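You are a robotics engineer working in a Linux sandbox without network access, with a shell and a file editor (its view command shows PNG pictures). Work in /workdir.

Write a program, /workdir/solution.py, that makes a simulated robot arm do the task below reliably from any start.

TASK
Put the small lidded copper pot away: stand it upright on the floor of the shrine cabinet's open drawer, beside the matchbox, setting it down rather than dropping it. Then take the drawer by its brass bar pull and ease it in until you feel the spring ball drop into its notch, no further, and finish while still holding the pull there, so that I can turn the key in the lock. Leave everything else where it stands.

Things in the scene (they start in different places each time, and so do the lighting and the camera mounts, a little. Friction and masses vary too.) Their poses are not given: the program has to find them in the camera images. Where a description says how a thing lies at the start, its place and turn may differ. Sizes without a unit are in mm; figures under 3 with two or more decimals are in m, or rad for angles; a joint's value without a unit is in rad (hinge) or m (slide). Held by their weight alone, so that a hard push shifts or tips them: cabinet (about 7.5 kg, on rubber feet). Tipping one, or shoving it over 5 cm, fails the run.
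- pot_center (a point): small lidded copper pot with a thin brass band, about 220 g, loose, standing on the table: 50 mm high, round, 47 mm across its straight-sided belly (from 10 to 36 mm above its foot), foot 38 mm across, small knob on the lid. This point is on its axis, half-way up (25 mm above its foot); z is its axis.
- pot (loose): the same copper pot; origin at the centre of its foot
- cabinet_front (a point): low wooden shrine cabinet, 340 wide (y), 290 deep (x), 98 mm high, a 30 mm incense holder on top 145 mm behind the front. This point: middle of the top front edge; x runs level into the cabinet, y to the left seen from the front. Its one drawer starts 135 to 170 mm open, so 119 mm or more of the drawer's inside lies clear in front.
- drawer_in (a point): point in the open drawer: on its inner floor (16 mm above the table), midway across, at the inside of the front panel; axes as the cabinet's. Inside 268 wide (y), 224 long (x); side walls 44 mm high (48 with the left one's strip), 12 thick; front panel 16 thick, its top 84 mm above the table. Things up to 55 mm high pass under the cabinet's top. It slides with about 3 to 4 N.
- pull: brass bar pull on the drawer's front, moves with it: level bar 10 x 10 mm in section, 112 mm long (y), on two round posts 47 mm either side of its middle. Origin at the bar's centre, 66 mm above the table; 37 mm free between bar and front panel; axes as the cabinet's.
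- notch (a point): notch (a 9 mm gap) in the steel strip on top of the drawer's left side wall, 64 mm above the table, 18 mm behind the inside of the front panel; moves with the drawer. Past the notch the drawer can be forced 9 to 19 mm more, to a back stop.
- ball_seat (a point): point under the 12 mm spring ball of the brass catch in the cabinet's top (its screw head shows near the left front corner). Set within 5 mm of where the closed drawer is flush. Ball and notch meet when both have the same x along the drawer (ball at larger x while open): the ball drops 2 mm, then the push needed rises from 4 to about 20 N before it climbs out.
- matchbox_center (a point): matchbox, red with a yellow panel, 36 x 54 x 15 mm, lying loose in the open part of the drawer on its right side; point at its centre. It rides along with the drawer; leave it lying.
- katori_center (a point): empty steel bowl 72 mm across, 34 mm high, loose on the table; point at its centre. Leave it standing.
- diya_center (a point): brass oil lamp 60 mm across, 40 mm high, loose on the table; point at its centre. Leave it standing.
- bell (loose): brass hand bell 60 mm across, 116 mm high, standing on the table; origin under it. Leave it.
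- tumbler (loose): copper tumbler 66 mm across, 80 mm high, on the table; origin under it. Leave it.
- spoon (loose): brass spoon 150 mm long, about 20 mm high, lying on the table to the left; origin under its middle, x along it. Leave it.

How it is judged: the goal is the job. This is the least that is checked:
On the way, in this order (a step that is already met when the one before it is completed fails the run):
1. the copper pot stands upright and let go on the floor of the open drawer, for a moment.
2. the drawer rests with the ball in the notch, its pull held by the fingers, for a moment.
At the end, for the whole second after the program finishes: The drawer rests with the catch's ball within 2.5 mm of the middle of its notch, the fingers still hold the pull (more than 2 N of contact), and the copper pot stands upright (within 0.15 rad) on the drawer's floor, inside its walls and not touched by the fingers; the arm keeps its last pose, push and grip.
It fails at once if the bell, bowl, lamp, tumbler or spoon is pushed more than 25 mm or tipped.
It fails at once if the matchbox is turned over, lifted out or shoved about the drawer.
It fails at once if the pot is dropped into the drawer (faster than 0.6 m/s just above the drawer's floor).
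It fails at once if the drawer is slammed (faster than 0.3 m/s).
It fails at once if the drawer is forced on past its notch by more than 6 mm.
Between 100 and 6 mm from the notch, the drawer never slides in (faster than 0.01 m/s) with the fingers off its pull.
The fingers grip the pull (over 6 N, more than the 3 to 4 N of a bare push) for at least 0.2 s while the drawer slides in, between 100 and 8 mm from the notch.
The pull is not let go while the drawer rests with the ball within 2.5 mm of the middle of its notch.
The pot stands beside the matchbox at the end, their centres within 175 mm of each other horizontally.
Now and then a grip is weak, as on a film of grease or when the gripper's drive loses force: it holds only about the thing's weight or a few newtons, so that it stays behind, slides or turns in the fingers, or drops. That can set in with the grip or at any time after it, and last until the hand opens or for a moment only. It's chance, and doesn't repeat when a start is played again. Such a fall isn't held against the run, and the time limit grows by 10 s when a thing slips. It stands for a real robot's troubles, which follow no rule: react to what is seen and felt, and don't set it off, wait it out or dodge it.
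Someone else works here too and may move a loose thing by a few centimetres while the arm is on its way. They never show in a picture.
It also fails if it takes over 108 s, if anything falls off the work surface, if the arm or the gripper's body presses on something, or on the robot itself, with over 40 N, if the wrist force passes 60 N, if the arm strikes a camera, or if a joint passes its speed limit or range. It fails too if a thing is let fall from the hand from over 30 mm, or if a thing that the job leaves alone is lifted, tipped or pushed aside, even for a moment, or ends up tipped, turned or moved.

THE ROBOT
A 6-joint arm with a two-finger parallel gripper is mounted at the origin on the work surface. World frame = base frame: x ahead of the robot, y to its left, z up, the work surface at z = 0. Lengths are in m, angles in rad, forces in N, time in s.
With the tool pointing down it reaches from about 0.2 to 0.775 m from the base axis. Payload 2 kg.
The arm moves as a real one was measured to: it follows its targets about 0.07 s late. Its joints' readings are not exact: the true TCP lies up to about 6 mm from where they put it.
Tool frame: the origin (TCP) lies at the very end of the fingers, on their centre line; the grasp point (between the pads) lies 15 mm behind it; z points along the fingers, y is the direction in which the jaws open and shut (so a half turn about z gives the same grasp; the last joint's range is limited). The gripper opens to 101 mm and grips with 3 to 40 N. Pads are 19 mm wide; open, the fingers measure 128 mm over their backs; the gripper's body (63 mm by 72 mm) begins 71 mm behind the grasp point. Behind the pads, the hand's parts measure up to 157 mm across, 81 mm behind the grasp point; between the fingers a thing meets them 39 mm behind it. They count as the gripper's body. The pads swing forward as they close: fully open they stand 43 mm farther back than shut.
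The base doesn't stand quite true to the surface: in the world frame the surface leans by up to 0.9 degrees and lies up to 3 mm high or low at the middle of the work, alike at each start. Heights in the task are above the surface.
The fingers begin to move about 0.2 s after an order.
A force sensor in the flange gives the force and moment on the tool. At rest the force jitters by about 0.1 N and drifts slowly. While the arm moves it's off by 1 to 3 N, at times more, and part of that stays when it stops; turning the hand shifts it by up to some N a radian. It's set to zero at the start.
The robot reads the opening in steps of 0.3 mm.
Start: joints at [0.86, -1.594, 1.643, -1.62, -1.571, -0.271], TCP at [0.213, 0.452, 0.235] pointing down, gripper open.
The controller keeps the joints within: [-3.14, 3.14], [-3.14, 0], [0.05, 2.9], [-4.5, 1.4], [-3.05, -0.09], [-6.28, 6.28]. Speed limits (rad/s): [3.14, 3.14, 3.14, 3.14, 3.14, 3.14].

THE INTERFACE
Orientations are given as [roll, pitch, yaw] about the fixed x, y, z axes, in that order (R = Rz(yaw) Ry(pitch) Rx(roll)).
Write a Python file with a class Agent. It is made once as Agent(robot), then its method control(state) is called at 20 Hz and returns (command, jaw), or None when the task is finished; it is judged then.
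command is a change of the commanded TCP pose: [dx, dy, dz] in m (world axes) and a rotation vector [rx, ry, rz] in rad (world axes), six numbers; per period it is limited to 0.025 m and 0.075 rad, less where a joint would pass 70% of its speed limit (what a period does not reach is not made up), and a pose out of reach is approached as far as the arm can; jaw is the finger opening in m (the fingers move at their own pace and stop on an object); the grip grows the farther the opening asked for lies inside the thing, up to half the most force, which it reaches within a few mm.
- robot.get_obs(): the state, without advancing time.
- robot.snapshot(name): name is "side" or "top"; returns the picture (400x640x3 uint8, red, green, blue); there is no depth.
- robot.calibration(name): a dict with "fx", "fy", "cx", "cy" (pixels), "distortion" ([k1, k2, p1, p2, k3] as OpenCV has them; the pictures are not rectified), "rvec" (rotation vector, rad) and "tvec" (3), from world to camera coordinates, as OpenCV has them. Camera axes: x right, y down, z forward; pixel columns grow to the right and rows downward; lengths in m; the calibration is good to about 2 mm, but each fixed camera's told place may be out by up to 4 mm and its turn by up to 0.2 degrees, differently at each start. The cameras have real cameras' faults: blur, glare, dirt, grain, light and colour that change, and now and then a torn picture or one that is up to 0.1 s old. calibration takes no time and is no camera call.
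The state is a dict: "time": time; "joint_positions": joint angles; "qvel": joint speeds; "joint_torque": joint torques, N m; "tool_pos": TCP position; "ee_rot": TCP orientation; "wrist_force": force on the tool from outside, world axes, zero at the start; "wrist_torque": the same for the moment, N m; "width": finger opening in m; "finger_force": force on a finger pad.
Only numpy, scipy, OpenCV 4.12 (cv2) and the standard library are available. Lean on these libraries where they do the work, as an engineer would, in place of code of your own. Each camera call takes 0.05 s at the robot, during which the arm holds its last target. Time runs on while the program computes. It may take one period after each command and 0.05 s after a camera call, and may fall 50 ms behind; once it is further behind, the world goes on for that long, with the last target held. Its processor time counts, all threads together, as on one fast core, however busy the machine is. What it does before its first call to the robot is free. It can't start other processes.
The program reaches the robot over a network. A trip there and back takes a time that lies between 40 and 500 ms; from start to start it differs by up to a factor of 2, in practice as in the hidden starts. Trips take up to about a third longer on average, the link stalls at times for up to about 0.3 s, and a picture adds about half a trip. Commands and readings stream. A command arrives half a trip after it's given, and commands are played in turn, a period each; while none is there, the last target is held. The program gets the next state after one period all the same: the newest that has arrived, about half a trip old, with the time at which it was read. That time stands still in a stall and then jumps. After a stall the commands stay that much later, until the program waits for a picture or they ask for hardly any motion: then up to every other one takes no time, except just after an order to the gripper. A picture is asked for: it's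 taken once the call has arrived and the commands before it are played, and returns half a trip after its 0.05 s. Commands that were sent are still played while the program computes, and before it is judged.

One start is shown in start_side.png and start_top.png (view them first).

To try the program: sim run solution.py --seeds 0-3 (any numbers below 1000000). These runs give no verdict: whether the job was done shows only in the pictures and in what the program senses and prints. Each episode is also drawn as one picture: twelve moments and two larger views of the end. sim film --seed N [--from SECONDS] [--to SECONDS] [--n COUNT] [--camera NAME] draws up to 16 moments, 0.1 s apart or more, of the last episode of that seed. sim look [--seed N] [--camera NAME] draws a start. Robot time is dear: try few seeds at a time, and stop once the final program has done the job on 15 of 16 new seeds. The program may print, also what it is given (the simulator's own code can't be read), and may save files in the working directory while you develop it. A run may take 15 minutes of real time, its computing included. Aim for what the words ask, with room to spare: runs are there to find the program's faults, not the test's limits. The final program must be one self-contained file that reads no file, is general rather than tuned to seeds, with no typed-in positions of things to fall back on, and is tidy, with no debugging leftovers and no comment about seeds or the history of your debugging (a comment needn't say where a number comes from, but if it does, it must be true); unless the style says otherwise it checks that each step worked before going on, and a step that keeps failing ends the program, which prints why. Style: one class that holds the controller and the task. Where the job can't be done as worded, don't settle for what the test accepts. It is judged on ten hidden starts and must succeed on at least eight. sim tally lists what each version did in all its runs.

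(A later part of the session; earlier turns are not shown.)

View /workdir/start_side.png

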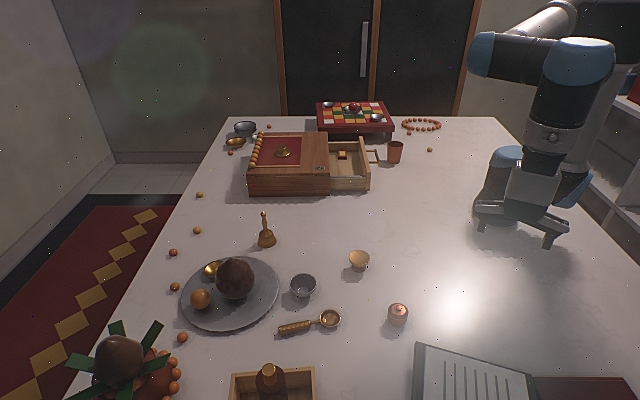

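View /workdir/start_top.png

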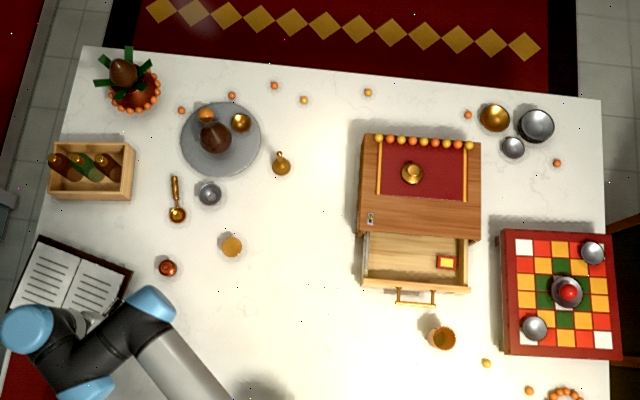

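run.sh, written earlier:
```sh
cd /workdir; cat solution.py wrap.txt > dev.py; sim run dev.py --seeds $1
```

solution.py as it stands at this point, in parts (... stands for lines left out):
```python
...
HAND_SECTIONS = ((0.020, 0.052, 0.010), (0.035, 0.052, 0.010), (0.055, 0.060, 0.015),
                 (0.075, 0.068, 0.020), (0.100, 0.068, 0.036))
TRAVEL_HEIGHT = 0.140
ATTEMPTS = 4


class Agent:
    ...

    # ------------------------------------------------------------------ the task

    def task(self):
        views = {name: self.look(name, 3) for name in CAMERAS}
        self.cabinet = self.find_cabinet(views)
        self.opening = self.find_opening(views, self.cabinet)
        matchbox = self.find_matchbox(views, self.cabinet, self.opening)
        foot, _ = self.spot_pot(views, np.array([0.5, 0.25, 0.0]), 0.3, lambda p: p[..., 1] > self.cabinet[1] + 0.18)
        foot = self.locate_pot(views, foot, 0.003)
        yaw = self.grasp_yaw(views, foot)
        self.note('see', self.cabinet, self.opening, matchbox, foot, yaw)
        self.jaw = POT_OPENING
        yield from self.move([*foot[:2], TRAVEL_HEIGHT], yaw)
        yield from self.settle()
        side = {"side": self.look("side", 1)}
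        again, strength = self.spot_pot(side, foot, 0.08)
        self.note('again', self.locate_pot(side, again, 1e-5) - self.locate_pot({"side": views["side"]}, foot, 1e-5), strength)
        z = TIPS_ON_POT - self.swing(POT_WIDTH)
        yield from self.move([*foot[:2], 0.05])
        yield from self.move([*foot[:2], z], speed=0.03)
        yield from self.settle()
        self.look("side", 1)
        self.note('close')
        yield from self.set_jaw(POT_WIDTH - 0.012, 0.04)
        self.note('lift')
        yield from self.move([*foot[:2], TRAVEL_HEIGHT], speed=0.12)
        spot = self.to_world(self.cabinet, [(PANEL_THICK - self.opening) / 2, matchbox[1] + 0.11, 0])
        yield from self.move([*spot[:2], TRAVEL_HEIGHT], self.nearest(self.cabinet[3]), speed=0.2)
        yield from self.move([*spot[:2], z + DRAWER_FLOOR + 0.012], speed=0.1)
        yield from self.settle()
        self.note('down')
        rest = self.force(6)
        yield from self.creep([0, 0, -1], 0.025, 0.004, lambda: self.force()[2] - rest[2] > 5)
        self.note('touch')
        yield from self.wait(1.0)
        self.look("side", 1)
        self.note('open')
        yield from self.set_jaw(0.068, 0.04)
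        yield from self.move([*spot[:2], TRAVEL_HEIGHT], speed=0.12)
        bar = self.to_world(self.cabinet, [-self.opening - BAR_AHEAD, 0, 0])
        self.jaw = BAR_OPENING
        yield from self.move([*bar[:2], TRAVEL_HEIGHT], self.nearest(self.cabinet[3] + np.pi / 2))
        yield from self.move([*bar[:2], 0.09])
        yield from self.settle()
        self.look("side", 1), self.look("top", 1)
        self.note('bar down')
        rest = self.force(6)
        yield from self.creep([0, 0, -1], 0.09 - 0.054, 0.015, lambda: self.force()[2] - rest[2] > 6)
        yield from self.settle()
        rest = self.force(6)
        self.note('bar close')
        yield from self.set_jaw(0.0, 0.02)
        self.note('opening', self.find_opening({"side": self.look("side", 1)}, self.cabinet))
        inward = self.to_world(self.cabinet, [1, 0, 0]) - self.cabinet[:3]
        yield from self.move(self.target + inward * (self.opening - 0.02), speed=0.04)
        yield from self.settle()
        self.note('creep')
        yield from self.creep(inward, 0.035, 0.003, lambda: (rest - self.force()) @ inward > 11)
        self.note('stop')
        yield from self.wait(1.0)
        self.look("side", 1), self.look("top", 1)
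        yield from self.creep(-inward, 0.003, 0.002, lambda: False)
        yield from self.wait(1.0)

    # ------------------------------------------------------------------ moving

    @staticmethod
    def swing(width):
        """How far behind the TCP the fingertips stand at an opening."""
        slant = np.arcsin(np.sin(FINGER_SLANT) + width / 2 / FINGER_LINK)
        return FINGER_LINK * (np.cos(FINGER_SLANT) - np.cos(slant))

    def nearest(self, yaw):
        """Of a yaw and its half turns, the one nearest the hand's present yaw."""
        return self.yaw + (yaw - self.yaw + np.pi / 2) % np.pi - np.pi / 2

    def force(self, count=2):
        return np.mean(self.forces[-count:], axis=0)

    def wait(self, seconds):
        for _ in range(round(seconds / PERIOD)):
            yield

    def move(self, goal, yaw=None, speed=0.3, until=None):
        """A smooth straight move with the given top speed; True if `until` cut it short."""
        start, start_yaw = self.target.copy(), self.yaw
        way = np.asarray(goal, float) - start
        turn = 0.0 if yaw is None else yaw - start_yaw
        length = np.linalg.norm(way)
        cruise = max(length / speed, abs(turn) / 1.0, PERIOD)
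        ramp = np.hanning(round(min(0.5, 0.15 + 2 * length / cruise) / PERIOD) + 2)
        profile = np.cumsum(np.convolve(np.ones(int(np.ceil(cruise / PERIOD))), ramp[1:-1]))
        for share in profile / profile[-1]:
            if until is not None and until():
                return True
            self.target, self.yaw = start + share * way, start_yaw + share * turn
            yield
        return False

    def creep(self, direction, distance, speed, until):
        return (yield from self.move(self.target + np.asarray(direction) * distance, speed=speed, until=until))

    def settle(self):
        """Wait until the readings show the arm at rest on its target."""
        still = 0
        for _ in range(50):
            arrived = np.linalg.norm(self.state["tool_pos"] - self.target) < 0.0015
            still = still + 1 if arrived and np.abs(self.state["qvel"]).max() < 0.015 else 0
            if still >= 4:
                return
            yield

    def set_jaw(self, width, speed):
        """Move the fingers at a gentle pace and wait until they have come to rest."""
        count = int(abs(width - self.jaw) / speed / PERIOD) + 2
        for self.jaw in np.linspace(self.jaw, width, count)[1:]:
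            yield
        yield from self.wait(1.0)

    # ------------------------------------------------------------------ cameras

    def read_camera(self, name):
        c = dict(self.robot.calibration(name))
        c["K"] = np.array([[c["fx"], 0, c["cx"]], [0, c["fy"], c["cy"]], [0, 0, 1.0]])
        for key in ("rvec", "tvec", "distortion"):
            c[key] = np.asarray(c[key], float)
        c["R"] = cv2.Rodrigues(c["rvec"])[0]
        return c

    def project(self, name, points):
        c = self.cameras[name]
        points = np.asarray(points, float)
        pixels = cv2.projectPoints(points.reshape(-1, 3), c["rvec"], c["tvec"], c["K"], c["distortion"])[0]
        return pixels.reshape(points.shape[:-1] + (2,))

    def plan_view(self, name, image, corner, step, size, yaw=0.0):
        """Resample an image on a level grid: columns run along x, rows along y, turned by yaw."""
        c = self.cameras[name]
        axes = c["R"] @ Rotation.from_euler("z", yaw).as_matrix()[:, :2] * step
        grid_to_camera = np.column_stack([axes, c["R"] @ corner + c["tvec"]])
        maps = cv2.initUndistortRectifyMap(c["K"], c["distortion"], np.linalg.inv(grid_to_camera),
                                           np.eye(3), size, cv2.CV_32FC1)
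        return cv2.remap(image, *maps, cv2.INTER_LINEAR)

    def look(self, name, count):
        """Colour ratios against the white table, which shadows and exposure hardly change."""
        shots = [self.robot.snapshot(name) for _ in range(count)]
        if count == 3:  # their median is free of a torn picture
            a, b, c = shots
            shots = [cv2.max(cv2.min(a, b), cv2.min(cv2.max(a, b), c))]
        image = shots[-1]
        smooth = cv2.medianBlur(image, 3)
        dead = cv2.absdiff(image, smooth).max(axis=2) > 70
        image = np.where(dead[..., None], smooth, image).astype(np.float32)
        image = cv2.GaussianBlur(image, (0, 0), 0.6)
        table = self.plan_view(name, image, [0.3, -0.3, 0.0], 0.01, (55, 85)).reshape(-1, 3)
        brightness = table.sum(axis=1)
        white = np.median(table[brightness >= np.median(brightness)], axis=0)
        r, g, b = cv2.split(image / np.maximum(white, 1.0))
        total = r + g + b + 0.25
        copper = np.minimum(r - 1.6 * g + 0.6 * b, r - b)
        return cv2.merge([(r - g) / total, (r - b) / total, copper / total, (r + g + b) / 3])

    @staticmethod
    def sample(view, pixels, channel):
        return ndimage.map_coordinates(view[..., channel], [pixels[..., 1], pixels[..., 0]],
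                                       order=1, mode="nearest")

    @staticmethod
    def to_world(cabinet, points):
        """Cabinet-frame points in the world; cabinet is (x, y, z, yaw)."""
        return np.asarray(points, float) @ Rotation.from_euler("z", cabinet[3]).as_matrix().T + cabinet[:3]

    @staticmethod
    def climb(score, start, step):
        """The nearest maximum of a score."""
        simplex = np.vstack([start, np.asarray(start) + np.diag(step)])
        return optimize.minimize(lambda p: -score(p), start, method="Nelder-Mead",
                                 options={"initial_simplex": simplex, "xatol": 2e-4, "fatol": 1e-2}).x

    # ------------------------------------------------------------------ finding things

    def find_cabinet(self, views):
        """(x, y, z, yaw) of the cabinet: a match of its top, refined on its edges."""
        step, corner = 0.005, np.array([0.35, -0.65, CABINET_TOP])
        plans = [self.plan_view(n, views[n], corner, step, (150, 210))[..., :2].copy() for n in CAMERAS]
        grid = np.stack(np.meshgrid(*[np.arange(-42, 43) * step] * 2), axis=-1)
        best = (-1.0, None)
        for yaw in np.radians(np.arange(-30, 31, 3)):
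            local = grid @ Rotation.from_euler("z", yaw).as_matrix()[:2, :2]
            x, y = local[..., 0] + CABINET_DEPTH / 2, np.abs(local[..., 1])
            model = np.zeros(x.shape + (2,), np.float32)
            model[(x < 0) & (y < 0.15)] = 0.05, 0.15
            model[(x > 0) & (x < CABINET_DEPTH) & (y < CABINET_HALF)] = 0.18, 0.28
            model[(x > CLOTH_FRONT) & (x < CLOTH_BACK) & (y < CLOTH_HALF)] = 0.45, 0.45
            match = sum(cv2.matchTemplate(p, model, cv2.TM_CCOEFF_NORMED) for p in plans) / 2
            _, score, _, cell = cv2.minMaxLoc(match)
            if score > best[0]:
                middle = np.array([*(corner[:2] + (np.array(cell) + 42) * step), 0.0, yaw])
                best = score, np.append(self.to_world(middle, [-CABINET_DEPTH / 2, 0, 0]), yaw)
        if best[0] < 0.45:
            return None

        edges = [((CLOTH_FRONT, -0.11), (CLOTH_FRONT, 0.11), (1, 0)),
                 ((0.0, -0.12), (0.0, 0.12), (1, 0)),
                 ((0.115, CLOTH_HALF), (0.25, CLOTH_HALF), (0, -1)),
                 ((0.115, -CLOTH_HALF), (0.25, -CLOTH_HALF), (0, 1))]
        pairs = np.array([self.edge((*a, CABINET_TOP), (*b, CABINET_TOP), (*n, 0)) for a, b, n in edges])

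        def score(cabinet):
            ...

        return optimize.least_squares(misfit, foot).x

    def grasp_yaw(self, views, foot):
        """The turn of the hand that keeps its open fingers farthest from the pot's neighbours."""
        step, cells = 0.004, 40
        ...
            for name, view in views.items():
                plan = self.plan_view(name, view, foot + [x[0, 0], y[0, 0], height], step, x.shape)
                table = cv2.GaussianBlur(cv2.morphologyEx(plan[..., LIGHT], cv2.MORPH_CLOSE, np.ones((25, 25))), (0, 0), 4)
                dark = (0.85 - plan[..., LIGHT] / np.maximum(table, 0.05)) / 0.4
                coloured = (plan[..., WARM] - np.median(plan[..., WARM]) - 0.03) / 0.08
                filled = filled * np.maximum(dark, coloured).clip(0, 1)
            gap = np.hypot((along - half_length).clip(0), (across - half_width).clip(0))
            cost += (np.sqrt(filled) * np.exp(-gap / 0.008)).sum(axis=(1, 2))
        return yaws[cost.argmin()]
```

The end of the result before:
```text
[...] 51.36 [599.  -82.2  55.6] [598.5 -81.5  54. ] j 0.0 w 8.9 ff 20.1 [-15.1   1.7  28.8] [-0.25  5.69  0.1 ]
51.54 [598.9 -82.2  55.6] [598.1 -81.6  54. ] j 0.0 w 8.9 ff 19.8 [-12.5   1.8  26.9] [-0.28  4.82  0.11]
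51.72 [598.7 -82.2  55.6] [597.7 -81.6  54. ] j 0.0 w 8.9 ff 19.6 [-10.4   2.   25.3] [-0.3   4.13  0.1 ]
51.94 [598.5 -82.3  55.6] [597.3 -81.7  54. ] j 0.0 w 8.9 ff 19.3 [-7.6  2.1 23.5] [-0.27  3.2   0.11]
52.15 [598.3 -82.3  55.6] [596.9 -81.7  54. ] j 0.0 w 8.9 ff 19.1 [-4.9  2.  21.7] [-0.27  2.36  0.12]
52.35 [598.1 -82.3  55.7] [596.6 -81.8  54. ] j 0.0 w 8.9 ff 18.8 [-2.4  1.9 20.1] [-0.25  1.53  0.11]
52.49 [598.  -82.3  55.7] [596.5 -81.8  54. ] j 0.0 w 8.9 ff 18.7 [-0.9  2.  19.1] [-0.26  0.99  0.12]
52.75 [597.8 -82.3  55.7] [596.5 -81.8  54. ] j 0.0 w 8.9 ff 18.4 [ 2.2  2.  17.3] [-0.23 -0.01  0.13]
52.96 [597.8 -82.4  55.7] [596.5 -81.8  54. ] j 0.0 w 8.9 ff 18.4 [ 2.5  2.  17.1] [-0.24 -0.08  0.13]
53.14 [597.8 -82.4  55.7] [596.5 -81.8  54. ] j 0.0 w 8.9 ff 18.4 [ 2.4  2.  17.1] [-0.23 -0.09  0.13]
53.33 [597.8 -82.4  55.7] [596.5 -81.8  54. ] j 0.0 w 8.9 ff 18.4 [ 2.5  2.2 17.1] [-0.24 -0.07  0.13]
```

```bash
cd /workdir; python3 - <<'E'
s=open('solution.py').read()
a=s.index("    def task(self):"); b=s.index("    # ------------------------------------------------------------------ moving")
s=s[:a]+'''    def task(self):
        views = self.survey()
        for _ in range(ATTEMPTS):
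            foot = self.find_pot(views)
            self.note('see', self.cabinet, self.opening, self.matchbox, foot)
            if self.is_stowed(foot):
                break
            trouble = yield from self.pick_pot(views, foot)
            trouble = trouble or (yield from self.place_pot())
            if not trouble:
                break
            print(f"{trouble}; looking again")
            yield from self.withdraw()
            views = {name: self.look(name, 3) for name in CAMERAS}
        else:
            raise RuntimeError("the pot could not be put into the drawer")
        yield from self.close_drawer()

    def survey(self):
        """Find the cabinet, its drawer and the matchbox; returns the views they were found in."""
        for _ in range(ATTEMPTS):
            views = {name: self.look(name, 3) for name in CAMERAS}
            self.cabinet = self.find_cabinet(views)
            if self.cabinet is None:
                continue
            self.opening = self.find_opening(views, self.cabinet)
            if self.opening is None:
                continue
            self.matchbox = self.find_matchbox(views, self.cabinet, self.opening)
            if self.matchbox is not None:
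                return views
        raise RuntimeError("the cabinet, its open drawer and the matchbox were not all found")

    def withdraw(self):
        """Take the empty hand up and out of the cameras' way."""
        self.jaw = POT_OPENING
        yield from self.rise()
        yield from self.move(self.lookout, speed=0.4)
        yield from self.wait(0.2)

    def rise(self):
        yield from self.move([*self.target[:2], TRAVEL_HEIGHT], speed=0.15)

    def pick_pot(self, views, foot):
        """Grip the pot's belly from above. Returns what went wrong, if anything."""
        self.jaw = POT_OPENING
        yield from self.move([*foot[:2], TRAVEL_HEIGHT], self.grasp_yaw(views, foot))
        yield from self.wait(0.2)
        before = self.pot_in_side_view(views["side"], foot)
        now = self.pot_in_side_view(self.look("side", 1), foot)
        self.note('again', before, now)
        if before is not None and (now is None or np.linalg.norm(now - before) > 0.005):
            return "the pot has been moved"

        self.grip_height = TIPS_ON_POT - self.swing(POT_WIDTH)
        floor = DRAWER_FLOOR if self.in_drawer(foot) else 0.0
        yield from self.move([*foot[:2], floor + 0.048], speed=0.15)
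        yield from self.settle()
        self.note('low', self.pot_in_side_view(self.look("side", 1), foot))
        if (yield from self.descend(floor + self.grip_height, 0.015, 6.0)):
            return "a finger met something on the way down to the pot"
        yield from self.settle()
        self.note('close')
        yield from self.set_jaw(POT_WIDTH - 0.012, 0.05)
        self.note('closed')
        if self.pot_lost() or self.state["finger_force"] < FIRM_GRIP:
            yield from self.set_jaw(POT_OPENING, 0.08)
            return "the grip on the pot is not firm"
        return None

    def pot_lost(self):
        return abs(self.state["width"] - POT_WIDTH) > 0.006

    def place_pot(self):
        """Carry the pot over and set it down beside the matchbox. Returns what went wrong, if anything."""
        spot = self.to_world(self.cabinet, [(PANEL_THICK - self.opening) / 2, self.matchbox[1] + BESIDE, 0])
        down = DRAWER_FLOOR + self.grip_height
        for goal, yaw, speed in (([*self.target[:2], TRAVEL_HEIGHT], None, 0.12),
                                 ([*spot[:2], TRAVEL_HEIGHT], self.nearest(self.cabinet[3]), 0.2),
                                 ([*spot[:2], down + 0.028], None, 0.1)):
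            if (yield from self.move(goal, yaw, speed, self.pot_lost)):
                self.note('lost')
                return "the pot slipped from the fingers"
        yield from self.settle()
        self.note('down')
        rest = self.force(6)[2]

        def landed():
            return self.force()[2] - rest > 4.0 or self.pot_lost()

        touched = yield from self.move([*spot[:2], down + 0.007], speed=0.008, until=landed)
        touched = touched or (yield from self.move([*spot[:2], down - 0.012], speed=0.003, until=landed))
        if not touched:
            raise RuntimeError("the drawer's floor was not felt under the pot")
        self.note('touch')
        yield from self.move([*spot[:2], self.state["tool_pos"][2]], speed=0.01)
        yield from self.set_jaw(POT_WIDTH + 0.020, 0.05)
        self.note('opened')
        yield from self.rise()
        self.jaw = BAR_OPENING
        yield from self.move([*self.bar()[:2], TRAVEL_HEIGHT], self.nearest(self.cabinet[3] + np.pi / 2))
        spot[2] += DRAWER_FLOOR
        seen = self.pot_in_side_view(self.look("side", 1), spot)
        self.note('placed', spot, seen)
        if seen is None or np.linalg.norm(seen - spot) > 0.020:
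            return "the pot is not seen where it was set down"
        return None

    def bar(self):
        return self.to_world(self.cabinet, [-self.opening - BAR_AHEAD, 0, BAR_HEIGHT])

    def take_pull(self):
        """Lower one finger to each side of the bar and close them."""
        inward = self.inward()
        for shift in (0.0, -0.007, 0.007):
            bar = self.bar() + shift * inward
            self.jaw = BAR_OPENING
            yield from self.move([*bar[:2], self.target[2]], self.nearest(self.cabinet[3] + np.pi / 2))
            yield from self.move([*bar[:2], PANEL_TOP + 0.006], speed=0.1)
            yield from self.settle()
            if not (yield from self.descend(BAR_HEIGHT - BAR_DEPTH, 0.010, 5.0)):
                yield from self.settle()
                return
            yield from self.move([*bar[:2], PANEL_TOP + 0.010], speed=0.05)
        raise RuntimeError("the fingers could not be lowered around the pull")

    def grip_pull(self):
        """Close the fingers on the bar; returns the wrist force of the free hand."""
        for _ in range(ATTEMPTS):
            rest = self.force(6)
            yield from self.set_jaw(0.0, 0.03)
            self.note('grip')
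            if self.pull_held():
                return rest
            yield from self.set_jaw(BAR_THICK + 0.012, 0.05)
        raise RuntimeError("the fingers get no firm hold on the pull")

    def pull_held(self):
        return abs(self.state["width"] - BAR_THICK) < 0.004 and self.state["finger_force"] > FIRM_GRIP

    def inward(self):
        return np.array([np.cos(self.cabinet[3]), np.sin(self.cabinet[3]), 0.0])

    def gap(self):
        """How far the commanded hand is from where it would hold the drawer flush."""
        return (self.cabinet[:3] - self.target) @ self.inward() - BAR_AHEAD

    def close_drawer(self):
        yield from self.rise()
        yield from self.take_pull()
        for _ in range(ATTEMPTS):
            rest = yield from self.grip_pull()
            if (yield from self.slide_in(rest)):
                break
            print("the grip on the pull has weakened; gripping again")
            yield from self.set_jaw(BAR_THICK + 0.012, 0.05)
        else:
            raise RuntimeError("the grip on the pull keeps failing")
        yield from self.feel_for_notch(rest)

    def slide_in(self, rest):
        """Push the drawer to just short of the catch, giving way to loads across its runners."""
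        inward, speed = self.inward(), 0.0
        while self.gap() > FEEL_FROM:
            load = self.force(3) - rest
            if not self.pull_held():
                return False
            if -load @ inward > 15.0:
                raise RuntimeError("the drawer is blocked")
            across = load - (load @ inward) * inward
            speed = min(speed + 0.003, 0.030, 0.003 + 1.5 * (self.gap() - FEEL_FROM))
            self.target = self.target + (speed * inward + GIVE * across) * PERIOD
            yield
        yield from self.settle()
        return self.pull_held()

    def feel_for_notch(self, rest):
        """Creep on: the falling ball draws the drawer in, and the push comes back once it is seated."""
        inward = self.inward()
        self.note('creep', self.gap())

        def push():
            return (rest - self.force(3)) @ inward

        pushes, dropped = [], False
        while self.gap() > -FEEL_FROM:
            self.target = self.target + inward * (0.001 if dropped else 0.003) * PERIOD
            yield
            if not dropped:
                pushes.append(push())
            sliding = np.median(pushes[-40:])
            if push() < sliding - 4.5 and not dropped:
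                dropped = True
                self.note('drop', self.gap(), sliding)
            if push() > sliding + (1.0 if dropped else 6.0):
                break
        else:
            raise RuntimeError("the catch was not felt")
        self.note('stop', self.gap(), push(), dropped)
        yield from self.wait(0.8)
        yield from self.move(self.target - inward * np.clip((push() - 2.0) / STIFFNESS, 0, 0.003), speed=0.003)
        yield from self.wait(0.8)
        self.note('end', self.gap(), push())
        self.look('side', 1), self.look('top', 1)

'''+s[b:]
s=s.replace('''    def creep(self, direction, distance, speed, until):
        return (yield from self.move(self.target + np.asarray(direction) * distance, speed=speed, until=until))
''','''    def descend(self, height, speed, limit):
        """Go straight down from rest; True if the hand met something and has backed off it."""
        rest = self.force(6)[2]
        met = yield from self.move([*self.target[:2], height], speed=speed,
                                   until=lambda: self.force()[2] - rest > limit)
        if met:
            self.note('met')
            self.target = np.array([*self.target[:2], self.state["tool_pos"][2] + 0.003])
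            yield
        return met
''')
s=s.replace("ATTEMPTS = 4\n",'''BESIDE = 0.105  # from the matchbox's centre to the pot's
BAR_DEPTH = 0.012  # how far the fingertips reach below the middle of the bar
FEEL_FROM = 0.022  # the notch is felt for within this distance of flush
FIRM_GRIP = 10.0  # N
GIVE = 0.0001  # m/s per N
STIFFNESS = 7000.0  # N/m, of arm and grip along the drawer
ATTEMPTS = 5
''')
s=s.replace('''    def grasp_yaw(''','''    def in_drawer(self, points, margin=0.0):
        x, y, _ = np.moveaxis(self.to_cabinet(points), -1, 0)
        return (x > PANEL_THICK - self.opening + margin) & (x < 0) & (np.abs(y) < DRAWER_HALF - margin)

    def to_cabinet(self, points):
        return (points - self.cabinet[:3]) @ Rotation.from_euler("z", self.cabinet[3]).as_matrix()

    def is_stowed(self, foot):
        return self.in_drawer(foot) and np.linalg.norm(self.to_cabinet(foot)[:2] - self.matchbox) < 0.160

    def may_hold_pot(self, points):
        """Whether points are in reach and clear of the cabinet's body and the matchbox."""
        local = self.to_cabinet(points)
        body = (local[..., 0] > -0.010) & (np.abs(local[..., 1]) < CABINET_HALF + 0.015)
        matchbox = np.linalg.norm(local[..., :2] - self.matchbox, axis=-1) < 0.035
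        return ~body & ~matchbox & (np.linalg.norm(points, axis=-1) < 0.80) & (local[..., 1] > -DRAWER_HALF)

    def find_pot(self, views):
        foot, strength = self.spot_pot(views, np.array([0.55, 0.15, 0.0]), 0.40, self.may_hold_pot)
        self.note('strength', strength)
        if strength < 0.025:
            raise RuntimeError("the pot is not in sight")
        if self.in_drawer(foot):
            foot[2] = DRAWER_FLOOR
        return self.locate_pot(views, foot, 0.003)

    def pot_in_side_view(self, view, near):
        """The pot's foot near a point and at its height, by the side camera alone; None if it is not there."""
        foot, strength = self.spot_pot({"side": view}, near, 0.025)
        self.note('side strength', strength)
        return self.locate_pot({"side": view}, foot, 1e-5) if strength > 0.025 else None

    def grasp_yaw(''')
s=s.replace("dark = (0.85 - plan[..., LIGHT] / np.maximum(table, 0.05)) / 0.4","dark = (0.80 - plan[..., LIGHT] / np.maximum(table, 0.05)) / 0.5")
s=s.replace("cost += (np.sqrt(filled) * np.exp","cost += (filled * np.exp")
open('solution.py','w').write(s)
E
python3 t2.py >/dev/null; bash run.sh 2-9 | grep -v drawn
```

View /workdir/pics/a.png

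```text
seed 2: ran (65.52 s, 0.16 s of it while the program computed)
  peaks (forces smoothed over 0.04 s; joint_speed as a share of its limit): {'wrist_N': 19.1, 'joint_speed': 0.38}; upsets: ['pot was moved 19 mm at 4.9 s']
  printed:
    /workdir/data/r_222404216.pkl
    0.0 strength 0.14165957 | p [0.2129 0.4524 0.235 ] w 0.1008 ff 0.0 F [0. 0. 0.]
    0.0 see [ 0.5583 -0.2682  0.0008 -0.138 ] 0.15300000000000002 [-0.0646 -0.0887] [ 0.603   0.3202 -0.0009] | p [0.2129 0.4524 0.235 ] w 0.1008 ff 0.0 F [0. 0. 0.]
    5.3 side strength 0.13492522 | p [0.5935 0.3233 0.1421] w 0.0759 ff 0.0 F [ 1.1 -0.4 -0.7]
    5.3 side strength 0.134048 | p [0.5935 0.3233 0.1421] w 0.0759 ff 0.0 F [ 1.1 -0.4 -0.7]
    5.3 again [ 0.6031  0.3211 -0.0009] [ 0.6197  0.3128 -0.0009] | p [0.5935 0.3233 0.1421] w 0.0759 ff 0.0 F [ 1.1 -0.4 -0.7]
    the pot has been moved; looking again
    7.7 strength 0.13911694 | p [0.2282 0.4474 0.2315] w 0.0759 ff 0.0 F [-0.5  0.4 -0.5]
    7.7 see [ 0.5583 -0.2682  0.0008 -0.138 ] 0.15300000000000002 [-0.0646 -0.0887] [ 0.6198  0.3108 -0.0012] | p [0.2282 0.4474 0.2315] w 0.0759 ff 0.0 F [-0.5  0.4 -0.5]
    13.1 side strength 0.13447535 | p [0.6108 0.3137 0.1418] w 0.0759 ff 0.0 F [0.1 2.  0.1]
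    13.1 side strength 0.13543443 | p [0.6108 0.3137 0.1418] w 0.0759 ff 0.0 F [0.1 2.  0.1]
    13.1 again [ 0.6198  0.3124 -0.0012] [ 0.6198  0.3124 -0.0012] | p [0.6108 0.3137 0.1418] w 0.0759 ff 0.0 F [0.1 2.  0.1]
    15.2 side strength 0.13293377 | p [0.6198 0.3108 0.048 ] w 0.0759 ff 0.0 F [-1.2  2.8  0.5]
    15.2 low [ 0.6198  0.3124 -0.0012] | p [0.6198 0.3108 0.048 ] w 0.0759 ff 0.0 F [-1.2  2.8  0.5]
    19.5 close | p [0.6198 0.3108 0.0042] w 0.0759 ff 0.0 F [-0.2  2.6  0.2]
    21.4 closed | p [0.62   0.3109 0.0045] w 0.0459 ff 20.7 F [-0.5  2.3  2.6]
    28.1 down | p [ 0.4926 -0.2425  0.0479] w 0.0459 ff 20.3 F [-1.5  2.9 -2.3]
    34.0 touch | p [ 0.4927 -0.2426  0.0195] w 0.0459 ff 20.8 F [-2.8  3.3  2.5]
    36.0 opened | p [ 0.4927 -0.2427  0.0195] w 0.0670 ff 0.0 F [-1.6  2.5 -0.3]
    39.0 side strength 0.06714113 | p [ 0.4006 -0.2418  0.14  ] w 0.0319 ff 0.0 F [-3.6  1.8 -0.5]
    39.0 placed [ 0.4927 -0.2427  0.0168] [ 0.5009 -0.2293  0.0168] | p [ 0.4006 -0.2418  0.14  ] w 0.0319 ff 0.0 F [-3.6  1.8 -0.5]
    47.9 grip | p [ 0.3652 -0.2415  0.0542] w 0.0093 ff 17.4 F [-7.   2.3  5.8]
    53.7 creep 0.021904667108768962 | p [ 0.4944 -0.2569  0.0561] w 0.0093 ff 17.1 F [-9.4  4.6  0.5]
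    57.7 drop 0.010054667108767935 5.426180506243361 | p [ 0.5057 -0.2583  0.0563] w 0.0093 ff 17.2 F [-3.8  4.1 -1.5]
    61.0 stop 0.006804667108767655 6.53894676399077 True | p [ 0.5095 -0.2588  0.0563] w 0.0089 ff 18.8 F [-9.9  6.3  3.8]
    63.0 end 0.00779607101720365 1.9058449066220275 | p [ 0.5092 -0.2588  0.0563] w 0.0089 ff 18.4 F [-5.4  4.2  0.9]
seed 3: ran (66.05 s, 0.23 s of it while the program computed)
  peaks (forces smoothed over 0.04 s; joint_speed as a share of its limit): {'wrist_N': 14.16, 'joint_speed': 0.28}; upsets: ['pot was moved 25 mm at 4.5 s']
  printed:
    /workdir/data/r_222403994.pkl
    0.0 strength 0.0916894 | p [0.2129 0.4524 0.235 ] w 0.1008 ff 0.0 F [0. 0. 0.]
    0.0 see [ 0.6131 -0.196   0.0079  0.0191] 0.138 [-0.0594 -0.0846] [ 0.5508  0.1416 -0.0004] | p [0.2129 0.4524 0.235 ] w 0.1008 ff 0.0 F [0. 0. 0.]
    5.4 side strength 0.11344357 | p [0.5454 0.1463 0.1413] w 0.0759 ff 0.0 F [ 1.  -1.6 -0.6]
    5.4 side strength 0.11204813 | p [0.5454 0.1463 0.1413] w 0.0759 ff 0.0 F [ 1.  -1.6 -0.6]
    5.4 again [ 0.5496  0.1427 -0.0004] [ 0.537   0.1637 -0.0004] | p [0.5454 0.1463 0.1413] w 0.0759 ff 0.0 F [ 1.  -1.6 -0.6]
    the pot has been moved; looking again
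    7.9 strength 0.090440966 | p [0.22   0.446  0.2331] w 0.0759 ff 0.0 F [-1.4 -0.5  0. ]
    7.9 see [ 0.6131 -0.196   0.0079  0.0191] 0.138 [-0.0594 -0.0846] [ 0.5378  0.163  -0.0002] | p [0.22   0.446  0.2331] w 0.0759 ff 0.0 F [-1.4 -0.5  0. ]
    13.1 side strength 0.1147581 | p [0.5301 0.1697 0.1421] w 0.0759 ff 0.0 F [ 0.1 -1.6 -0.6]
    13.1 side strength 0.116855696 | p [0.5301 0.1697 0.1421] w 0.0759 ff 0.0 F [ 0.1 -1.6 -0.6]
    13.1 again [ 0.5372  0.1642 -0.0002] [ 0.5372  0.1642 -0.0002] | p [0.5301 0.1697 0.1421] w 0.0759 ff 0.0 F [ 0.1 -1.6 -0.6]
    15.3 side strength 0.12144329 | p [0.5378 0.163  0.048 ] w 0.0759 ff 0.0 F [-0.2 -1.2 -0.4]
    15.3 low [ 0.5372  0.1642 -0.0002] | p [0.5378 0.163  0.048 ] w 0.0759 ff 0.0 F [-0.2 -1.2 -0.4]
    19.4 close | p [0.5378 0.163  0.0042] w 0.0759 ff 0.0 F [-0.1 -0.9  0.3]
    21.3 closed | p [0.5381 0.1631 0.0045] w 0.0459 ff 18.9 F [-0.7 -0.6  4.2]
    26.8 down | p [ 0.5516 -0.1767  0.0479] w 0.0456 ff 21.5 F [ 0.8 -2.1 -3.1]
    31.8 touch | p [ 0.5517 -0.1768  0.022 ] w 0.0456 ff 22.0 F [-0.7 -1.7  1.8]
    33.7 opened | p [ 0.5518 -0.1768  0.022 ] w 0.0670 ff 0.0 F [ 0.3 -2.2 -0.3]
    36.7 side strength 0.040585443 | p [ 0.4525 -0.1958  0.14  ] w 0.0319 ff 0.0 F [-1.5 -3.1 -1.1]
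    36.7 placed [ 0.5518 -0.1768  0.0239] [ 0.5533 -0.1705  0.0239] | p [ 0.4525 -0.1958  0.14  ] w 0.0319 ff 0.0 F [-1.5 -3.1 -1.1]
    45.3 grip | p [ 0.4331 -0.1995  0.0542] w 0.0089 ff 17.2 F [-5.7 -2.   5.2]
    50.7 creep 0.021904667108768934 | p [ 0.5485 -0.1972  0.0558] w 0.0089 ff 17.1 F [-6.9 -4.2  0.3]
    57.8 drop 0.0004546671087708107 4.859358513757885 | p [ 0.5694 -0.1968  0.0561] w 0.0089 ff 17.1 F [-2.3 -4.6  0.1]
    61.6 stop -0.0033453328912316713 5.897824972335552 True | p [ 0.5737 -0.1968  0.0561] w 0.0089 ff 18.8 F [-8.2 -3.6  4. ]
    63.6 end -0.0024621297854752755 2.435712841159557 | p [ 0.5735 -0.1968  0.0561] w 0.0089 ff 18.4 F [-4.4 -4.1  1.6]
seed 4: ran (58.07 s, 0.13 s of it while the program computed)
  peaks (forces smoothed over 0.04 s; joint_speed as a share of its limit): {'wrist_N': 13.92, 'joint_speed': 0.44}
  printed:
    /workdir/data/r_222404215.pkl
    0.0 strength 0.122464985 | p [0.2129 0.4524 0.235 ] w 0.1008 ff 0.0 F [0. 0. 0.]
    0.0 see [ 0.649  -0.1719  0.     -0.1141] 0.15500000000000003 [-0.0611 -0.0867] [ 0.6828  0.1756 -0.0017] | p [0.2129 0.4524 0.235 ] w 0.1008 ff 0.0 F [0. 0. 0.]
    5.4 side strength 0.11783406 | p [0.658  0.1902 0.145 ] w 0.0759 ff 0.0 F [ 5.6 -0.7 -0.5]
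    5.4 side strength 0.124308124 | p [0.658  0.1902 0.145 ] w 0.0759 ff 0.0 F [ 5.6 -0.7 -0.5]
    5.4 again [ 0.6841  0.1779 -0.0017] [ 0.6839  0.1783 -0.0017] | p [0.658  0.1902 0.145 ] w 0.0759 ff 0.0 F [ 5.6 -0.7 -0.5]
    7.5 side strength 0.124498725 | p [0.6828 0.1756 0.0479] w 0.0759 ff 0.0 F [ 7.  -0.6  0.5]
    7.5 low [ 0.6839  0.1781 -0.0017] | p [0.6828 0.1756 0.0479] w 0.0759 ff 0.0 F [ 7.  -0.6  0.5]
    11.6 close | p [0.6828 0.1756 0.0042] w 0.0759 ff 0.0 F [ 6.1 -0.5  0.8]
    13.5 closed | p [0.683  0.1756 0.0044] w 0.0463 ff 15.5 F [ 6.5 -0.6  1.2]
    18.9 down | p [ 0.5819 -0.1458  0.048 ] w 0.0456 ff 20.9 F [ 7.3  0.3 -1.1]
    24.8 touch | p [ 0.582  -0.1458  0.0195] w 0.0456 ff 21.4 F [6.7 0.9 2.6]
    26.6 opened | p [ 0.5821 -0.1458  0.0195] w 0.0670 ff 0.0 F [7.5 0.2 0.7]
    29.8 side strength 0.05527671 | p [ 0.475  -0.1488  0.14  ] w 0.0319 ff 0.0 F [8.7 5.2 0.1]
    29.8 placed [ 0.5821 -0.1458  0.016 ] [ 0.5855 -0.1425  0.016 ] | p [ 0.475  -0.1488  0.14  ] w 0.0319 ff 0.0 F [8.7 5.2 0.1]
    38.4 grip | p [ 0.4532 -0.1495  0.0542] w 0.0089 ff 17.3 F [3.7 8.3 5.7]
    44.3 creep 0.021954841370614604 | p [ 0.5845 -0.1654  0.056 ] w 0.0089 ff 17.0 F [1.8 6.2 0.9]
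    49.9 drop 0.00500484137061432 5.19178966255577 | p [ 0.6008 -0.1673  0.0562] w 0.0089 ff 17.1 F [6.5 5.  0.6]
    53.5 stop 0.0014048413706142585 6.196910723634525 True | p [ 0.605  -0.1678  0.0562] w 0.0089 ff 18.9 F [0.5 5.6 4.5]
    55.6 end 0.002384207395160584 2.200330875053085 | p [ 0.6047 -0.1679  0.0562] w 0.0089 ff 18.4 F [4.7 4.8 1.4]
seed 5: ran (56.54 s, 0.16 s of it while the program computed)
  peaks (forces smoothed over 0.04 s; joint_speed as a share of its limit): {'wrist_N': 12.08, 'joint_speed': 0.42}
  printed:
    /workdir/data/r_222404014.pkl
    0.0 strength 0.0970149 | p [0.2129 0.4524 0.235 ] w 0.1008 ff 0.0 F [0. 0. 0.]
    0.0 see [ 0.6079 -0.0397  0.0031 -0.0618] 0.139 [-0.0647 -0.0889] [ 0.4673  0.2364 -0.0007] | p [0.2129 0.4524 0.235 ] w 0.1008 ff 0.0 F [0. 0. 0.]
    4.7 side strength 0.0974369 | p [0.4625 0.2403 0.1416] w 0.0759 ff 0.0 F [-0.1 -1.  -0.4]
    4.7 side strength 0.09667161 | p [0.4625 0.2403 0.1416] w 0.0759 ff 0.0 F [-0.1 -1.  -0.4]
    4.7 again [ 0.4684  0.2371 -0.0007] [ 0.4684  0.2371 -0.0007] | p [0.4625 0.2403 0.1416] w 0.0759 ff 0.0 F [-0.1 -1.  -0.4]
    6.8 side strength 0.090538844 | p [0.4673 0.2364 0.048 ] w 0.0759 ff 0.0 F [-0.6 -1.8  0.4]
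    6.8 low [ 0.4686  0.2369 -0.0007] | p [0.4673 0.2364 0.048 ] w 0.0759 ff 0.0 F [-0.6 -1.8  0.4]
    10.9 close | p [0.4673 0.2364 0.0042] w 0.0759 ff 0.0 F [-1.  -1.3  0.9]
    12.8 closed | p [0.4676 0.2365 0.0045] w 0.0459 ff 19.0 F [-1.4 -1.2  4.3]
    18.1 down | p [ 0.5473 -0.0198  0.0479] w 0.0459 ff 20.1 F [-0.7 -6.  -2.3]
    23.0 touch | p [ 0.5475 -0.0198  0.022 ] w 0.0459 ff 20.4 F [-2.2 -5.3  2. ]
    24.9 opened | p [ 0.5475 -0.0198  0.022 ] w 0.0670 ff 0.0 F [-1.7 -6.2 -0. ]
    27.9 side strength 0.103838325 | p [ 0.4475 -0.0271  0.14  ] w 0.0319 ff 0.0 F [-1.1 -1.1 -0.3]
    27.9 placed [ 0.5475 -0.0198  0.0191] [ 0.5541 -0.0114  0.0191] | p [ 0.4475 -0.0271  0.14  ] w 0.0319 ff 0.0 F [-1.1 -1.1 -0.3]
    36.3 grip | p [ 0.4272 -0.0285  0.0541] w 0.0089 ff 17.3 F [-3.3  0.4  5.7]
    41.9 creep 0.021856447688293833 | p [ 0.5434 -0.0358  0.0557] w 0.0089 ff 17.1 F [-5.5 -0.8  1.5]
    48.3 drop 0.0023564476882906096 5.312409970140465 | p [ 0.5625 -0.037   0.056 ] w 0.0089 ff 17.2 F [-0.2 -0.9 -0.8]
    51.8 stop -0.0010935523117125007 6.677255072241122 True | p [ 0.5663 -0.0373  0.056 ] w 0.0089 ff 19.0 F [-7.4 -0.8  4.2]
    53.9 end -3.600270056317023e-05 1.3592201072731787 | p [ 0.566  -0.0373  0.056 ] w 0.0089 ff 18.5 F [-1.8 -1.7  0.7]
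seed 6: ran (56.08 s, 0.1 s of it while the program computed)
  peaks (forces smoothed over 0.04 s; joint_speed as a share of its limit): {'wrist_N': 12.75, 'joint_speed': 0.27}
  printed:
    /workdir/data/r_222476089.pkl
    0.0 strength 0.12606892 | p [0.2129 0.4524 0.235 ] w 0.1008 ff 0.0 F [0. 0. 0.]
    0.0 see [ 0.5765 -0.2279  0.0049 -0.033 ] 0.16400000000000003 [-0.0604 -0.0831] [ 0.5572  0.2813 -0.0014] | p [0.2129 0.4524 0.235 ] w 0.1008 ff 0.0 F [0. 0. 0.]
    4.2 side strength 0.10068094 | p [0.5558 0.2819 0.1402] w 0.0759 ff 0.0 F [ 3.7 -3.7 -0.2]
    4.2 side strength 0.10825917 | p [0.5558 0.2819 0.1402] w 0.0759 ff 0.0 F [ 3.7 -3.7 -0.2]
    4.2 again [ 0.5581  0.2829 -0.0014] [ 0.5581  0.2829 -0.0014] | p [0.5558 0.2819 0.1402] w 0.0759 ff 0.0 F [ 3.7 -3.7 -0.2]
    6.2 side strength 0.08672876 | p [0.5572 0.2813 0.048 ] w 0.0759 ff 0.0 F [ 2.9 -3.4  0.3]
    6.2 low [ 0.558   0.2816 -0.0014] | p [0.5572 0.2813 0.048 ] w 0.0759 ff 0.0 F [ 2.9 -3.4  0.3]
    10.1 close | p [0.5572 0.2813 0.0042] w 0.0759 ff 0.0 F [ 2.5 -3.2  0.3]
    12.0 closed | p [0.5574 0.2814 0.0044] w 0.0456 ff 19.7 F [ 2.6 -3.3  3.2]
    18.2 down | p [ 0.5032 -0.2035  0.048 ] w 0.0456 ff 20.0 F [ 2.5 -4.7 -2.1]
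    23.7 touch | p [ 0.5033 -0.2036  0.0203] w 0.0456 ff 20.5 F [ 1.2 -4.7  3.6]
    25.6 opened | p [ 0.5033 -0.2036  0.0203] w 0.0670 ff 0.0 F [ 2.8 -5.4  0.3]
    28.6 side strength 0.04050504 | p [ 0.3902 -0.2186  0.14  ] w 0.0319 ff 0.0 F [-0.3 -9.9 -0.1]
    28.6 placed [ 0.5033 -0.2036  0.0209] [ 0.504  -0.1901  0.0209] | p [ 0.3902 -0.2186  0.14  ] w 0.0319 ff 0.0 F [-0.3 -9.9 -0.1]
    36.9 grip | p [ 0.3706 -0.2212  0.0542] w 0.0089 ff 17.4 F [-5.4 -7.9  5.8]
    43.1 creep 0.021954841370614868 | p [ 0.512  -0.2267  0.0561] w 0.0089 ff 17.0 F [ -6.7 -11.7   2.3]
    48.4 drop 0.005904841370610606 4.84856033466933 | p [ 0.5273 -0.2273  0.0563] w 0.0089 ff 17.2 F [ -2.3 -12.    0.5]
    51.9 stop 0.0024548413706122416 6.09258080240763 True | p [ 0.5313 -0.2275  0.0563] w 0.0089 ff 18.9 F [ -8.7 -10.5   4.1]
    53.9 end 0.0033091892666273423 1.9739162850682652 | p [ 0.5311 -0.2275  0.0563] w 0.0089 ff 18.5 F [ -4.4 -11.8   1.5]
seed 7: ran (54.28 s, 0.17 s of it while the program computed)
  peaks (forces smoothed over 0.04 s; joint_speed as a share of its limit): {'wrist_N': 12.39, 'joint_speed': 0.29}
  printed:
    /workdir/data/r_222477307.pkl
    0.0 strength 0.11007994 | p [0.2129 0.4524 0.235 ] w 0.1008 ff 0.0 F [0. 0. 0.]
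    0.0 see [ 0.6487 -0.1455  0.0065 -0.078 ] 0.14600000000000002 [-0.0707 -0.0769] [ 0.352   0.2318 -0.0019] | p [0.2129 0.4524 0.235 ] w 0.1008 ff 0.0 F [0. 0. 0.]
    4.5 side strength 0.100441426 | p [0.3492 0.2361 0.1418] w 0.0759 ff 0.0 F [ 1.1 -3.4 -0.3]
    4.5 side strength 0.102873996 | p [0.3492 0.2361 0.1418] w 0.0759 ff 0.0 F [ 1.1 -3.4 -0.3]
    4.5 again [ 0.3537  0.2345 -0.0019] [ 0.3537  0.2345 -0.0019] | p [0.3492 0.2361 0.1418] w 0.0759 ff 0.0 F [ 1.1 -3.4 -0.3]
    6.5 side strength 0.08022734 | p [0.352  0.2318 0.048 ] w 0.0759 ff 0.0 F [-0.3 -2.9  1.1]
    6.5 low [ 0.3522  0.2315 -0.0019] | p [0.352  0.2318 0.048 ] w 0.0759 ff 0.0 F [-0.3 -2.9  1.1]
    10.6 close | p [0.352  0.2318 0.0042] w 0.0759 ff 0.0 F [-0.  -2.6  0.3]
    12.4 closed | p [0.3523 0.2319 0.0044] w 0.0456 ff 18.6 F [-0.2 -3.2  4. ]
    18.3 down | p [ 0.586  -0.1124  0.048 ] w 0.0456 ff 19.9 F [-0.8 -4.  -0.9]
    22.6 touch | p [ 0.5861 -0.1125  0.0237] w 0.0456 ff 20.4 F [-1.2 -3.   3.4]
    24.5 opened | p [ 0.5861 -0.1125  0.0237] w 0.0670 ff 0.0 F [ 0.1 -3.6 -0.4]
    27.6 side strength 0.036336888 | p [ 0.4803 -0.1281  0.14  ] w 0.0319 ff 0.0 F [-4.3 -4.5 -0.3]
    27.6 placed [ 0.5861 -0.1125  0.0225] [ 0.5889 -0.1011  0.0225] | p [ 0.4803 -0.1281  0.14  ] w 0.0319 ff 0.0 F [-4.3 -4.5 -0.3]
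    36.0 grip | p [ 0.4613 -0.1309  0.0542] w 0.0089 ff 17.4 F [-6.9 -3.9  4.5]
    41.6 creep 0.02195484137061495 | p [ 0.5843 -0.1407  0.0558] w 0.0089 ff 17.2 F [-10.6  -4.8   2.2]
    46.6 drop 0.006804841370614219 4.953005196615079 | p [ 0.5986 -0.1419  0.056 ] w 0.0089 ff 17.2 F [-4.5 -5.8 -1. ]
    49.8 stop 0.003554841370614119 6.167547264376168 True | p [ 0.6025 -0.1422  0.056 ] w 0.0089 ff 18.9 F [-11.1  -4.    4.5]
    51.9 end 0.004483171789208137 1.9274842348757897 | p [ 0.6023 -0.1423  0.056 ] w 0.0089 ff 18.5 F [-6.9 -5.5  1.8]
seed 8: ran (65.55 s, 0.12 s of it while the program computed)
  peaks (forces smoothed over 0.04 s; joint_speed as a share of its limit): {'wrist_N': 10.8, 'joint_speed': 0.29}; upsets: ['pot was moved 16 mm at 4.8 s']
  printed:
    /workdir/data/r_222486099.pkl
    0.0 strength 0.19221102 | p [0.2129 0.4524 0.235 ] w 0.1008 ff 0.0 F [0. 0. 0.]
    0.0 see [ 0.6516 -0.0794  0.0087  0.0744] 0.15900000000000003 [-0.0632 -0.0994] [0.4502 0.1631 0.0011] | p [0.2129 0.4524 0.235 ] w 0.1008 ff 0.0 F [0. 0. 0.]
    5.1 side strength 0.086423375 | p [0.4449 0.1693 0.1419] w 0.0759 ff 0.0 F [ 1.7 -0.8 -0.4]
    5.1 side strength 0.08725782 | p [0.4449 0.1693 0.1419] w 0.0759 ff 0.0 F [ 1.7 -0.8 -0.4]
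    5.1 again [0.4485 0.1616 0.0011] [0.4582 0.1746 0.0011] | p [0.4449 0.1693 0.1419] w 0.0759 ff 0.0 F [ 1.7 -0.8 -0.4]
    the pot has been moved; looking again
    7.4 strength 0.18964256 | p [0.2243 0.4387 0.2305] w 0.0759 ff 0.0 F [-0.3 -0.1  0. ]
    7.4 see [ 0.6516 -0.0794  0.0087  0.0744] 0.15900000000000003 [-0.0632 -0.0994] [0.4596 0.1758 0.001 ] | p [0.2243 0.4387 0.2305] w 0.0759 ff 0.0 F [-0.3 -0.1  0. ]
    12.2 side strength 0.08636289 | p [0.4302 0.2089 0.1514] w 0.0759 ff 0.0 F [0.3 0.9 0. ]
    12.2 side strength 0.08907825 | p [0.4302 0.2089 0.1514] w 0.0759 ff 0.0 F [0.3 0.9 0. ]
    12.2 again [0.4579 0.1745 0.001 ] [0.4579 0.1745 0.001 ] | p [0.4302 0.2089 0.1514] w 0.0759 ff 0.0 F [0.3 0.9 0. ]
    14.5 side strength 0.0883174 | p [0.4596 0.1758 0.048 ] w 0.0759 ff 0.0 F [ 1.6 -0.2  0. ]
    14.5 low [0.4579 0.1745 0.001 ] | p [0.4596 0.1758 0.048 ] w 0.0759 ff 0.0 F [ 1.6 -0.2  0. ]
    18.7 close | p [0.4596 0.1758 0.0042] w 0.0759 ff 0.0 F [ 1.8 -0.1  0.3]
    20.5 closed | p [0.4599 0.1759 0.0045] w 0.0459 ff 18.9 F [1.1 0.1 3.2]
    25.8 down | p [ 0.5798 -0.0791  0.048 ] w 0.0459 ff 19.9 F [-2.8  6.4 -1.7]
    30.7 touch | p [ 0.58   -0.0792  0.0221] w 0.0459 ff 20.3 F [-3.5  6.6  2.9]
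    32.6 opened | p [ 0.5799 -0.0791  0.0221] w 0.0670 ff 0.0 F [-2.7  6.3 -0.3]
    35.6 side strength 0.070754685 | p [ 0.4762 -0.0914  0.14  ] w 0.0319 ff 0.0 F [ 2.8 12.6 -0.7]
    35.6 placed [ 0.5799 -0.0791  0.0247] [ 0.5782 -0.0742  0.0247] | p [ 0.4762 -0.0914  0.14  ] w 0.0319 ff 0.0 F [ 2.8 12.6 -0.7]
    44.2 grip | p [ 0.4511 -0.0944  0.0542] w 0.0089 ff 17.2 F [ 0.5 13.9  6.5]
    50.3 creep 0.021904667108769045 | p [ 0.5871 -0.0838  0.056 ] w 0.0089 ff 17.1 F [-1.  13.1  1.1]
    57.6 drop 4.667108770180228e-06 5.148779331309408 | p [ 0.608  -0.0822  0.0563] w 0.0089 ff 17.1 F [ 3.9 12.5 -0.1]
    61.0 stop -0.003395332891229619 6.376105750969896 True | p [ 0.6122 -0.0819  0.0563] w 0.0089 ff 18.8 F [-2.2 12.8  4.4]
    63.0 end -0.0023997719421692057 1.849214421662219 | p [ 0.612  -0.082   0.0563] w 0.0089 ff 18.3 F [ 2.6 12.3  1.4]
seed 9: ran (60.75 s, 0.17 s of it while the program computed)
  peaks (forces smoothed over 0.04 s; joint_speed as a share of its limit): {'wrist_N': 11.44, 'joint_speed': 0.28}; upsets: ['pot was moved 22 mm at 4.3 s']
  printed:
    /workdir/data/r_222491500.pkl
    0.0 strength 0.05259426 | p [0.2129 0.4524 0.235 ] w 0.1008 ff 0.0 F [0. 0. 0.]
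    0.0 see [ 0.7008 -0.1591 -0.0022  0.079 ] 0.15700000000000003 [-0.0568 -0.0701] [ 0.5373  0.258  -0.002 ] | p [0.2129 0.4524 0.235 ] w 0.1008 ff 0.0 F [0. 0. 0.]
    4.7 side strength 0.09826425 | p [0.5321 0.261  0.1414] w 0.0759 ff 0.0 F [-2.6 -3.8 -0.7]
    4.7 side strength 0.09627717 | p [0.5321 0.261  0.1414] w 0.0759 ff 0.0 F [-2.6 -3.8 -0.7]
    4.7 again [ 0.5361  0.2616 -0.002 ] [ 0.5169  0.2512 -0.002 ] | p [0.5321 0.261  0.1414] w 0.0759 ff 0.0 F [-2.6 -3.8 -0.7]
    the pot has been moved; looking again
    7.0 strength 0.05405857 | p [0.2192 0.4487 0.2333] w 0.0759 ff 0.0 F [-5.  -2.7  0.3]
    7.0 see [ 0.7008 -0.1591 -0.0022  0.079 ] 0.15700000000000003 [-0.0568 -0.0701] [ 0.5184  0.2476 -0.002 ] | p [0.2192 0.4487 0.2333] w 0.0759 ff 0.0 F [-5.  -2.7  0.3]
    11.6 side strength 0.09440276 | p [0.5125 0.2515 0.1416] w 0.0759 ff 0.0 F [-5.2 -4.  -1.1]
    11.6 side strength 0.09466505 | p [0.5125 0.2515 0.1416] w 0.0759 ff 0.0 F [-5.2 -4.  -1.1]
    11.6 again [ 0.5172  0.2512 -0.002 ] [ 0.5172  0.2512 -0.002 ] | p [0.5125 0.2515 0.1416] w 0.0759 ff 0.0 F [-5.2 -4.  -1.1]
    13.7 side strength 0.093219295 | p [0.5184 0.2477 0.048 ] w 0.0759 ff 0.0 F [-5.6 -2.7 -0.5]
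    13.7 low [ 0.517   0.2513 -0.002 ] | p [0.5184 0.2477 0.048 ] w 0.0759 ff 0.0 F [-5.6 -2.7 -0.5]
    17.8 close | p [0.5184 0.2477 0.0042] w 0.0759 ff 0.0 F [-5.  -2.7  0.6]
    19.6 closed | p [0.5186 0.2477 0.0044] w 0.0456 ff 19.7 F [-5.  -2.7  2.5]
    25.4 down | p [ 0.6276 -0.1298  0.048 ] w 0.0456 ff 20.0 F [-3.  -2.3 -1.8]
    30.3 touch | p [ 0.6278 -0.1299  0.0221] w 0.0456 ff 20.5 F [-4.  -2.2  2.9]
    32.2 opened | p [ 0.6278 -0.1299  0.0221] w 0.0670 ff 0.0 F [-3.  -2.5 -0. ]
    35.2 side strength 0.076428495 | p [ 0.5254 -0.1665  0.14  ] w 0.0319 ff 0.0 F [-7.4 -1.6 -0.2]
    35.2 placed [ 0.6277 -0.1299  0.0138] [ 0.6315 -0.1192  0.0138] | p [ 0.5254 -0.1665  0.14  ] w 0.0319 ff 0.0 F [-7.4 -1.6 -0.2]
    43.8 grip | p [ 0.5024 -0.1749  0.0542] w 0.0089 ff 17.4 F [-9.9  0.1  4.2]
    49.7 creep 0.02185644768829386 | p [ 0.6363 -0.165   0.0561] w 0.0089 ff 17.1 F [-12.9  -1.8   1.3]
    52.5 drop 0.01330644768829297 5.083989728900535 | p [ 0.6447 -0.1643  0.0562] w 0.0089 ff 17.2 F [-6.8 -2.4 -1.7]
    56.4 stop 0.009456447688289793 6.305413533136117 True | p [ 0.6486 -0.164   0.0562] w 0.0089 ff 18.8 F [-13.7  -1.8   2.9]
    58.5 end 0.010430216725964038 2.160994007626088 | p [ 0.6484 -0.1641  0.0562] w 0.0089 ff 18.4 F [-9.4 -2.7  0.2]
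8 run
```

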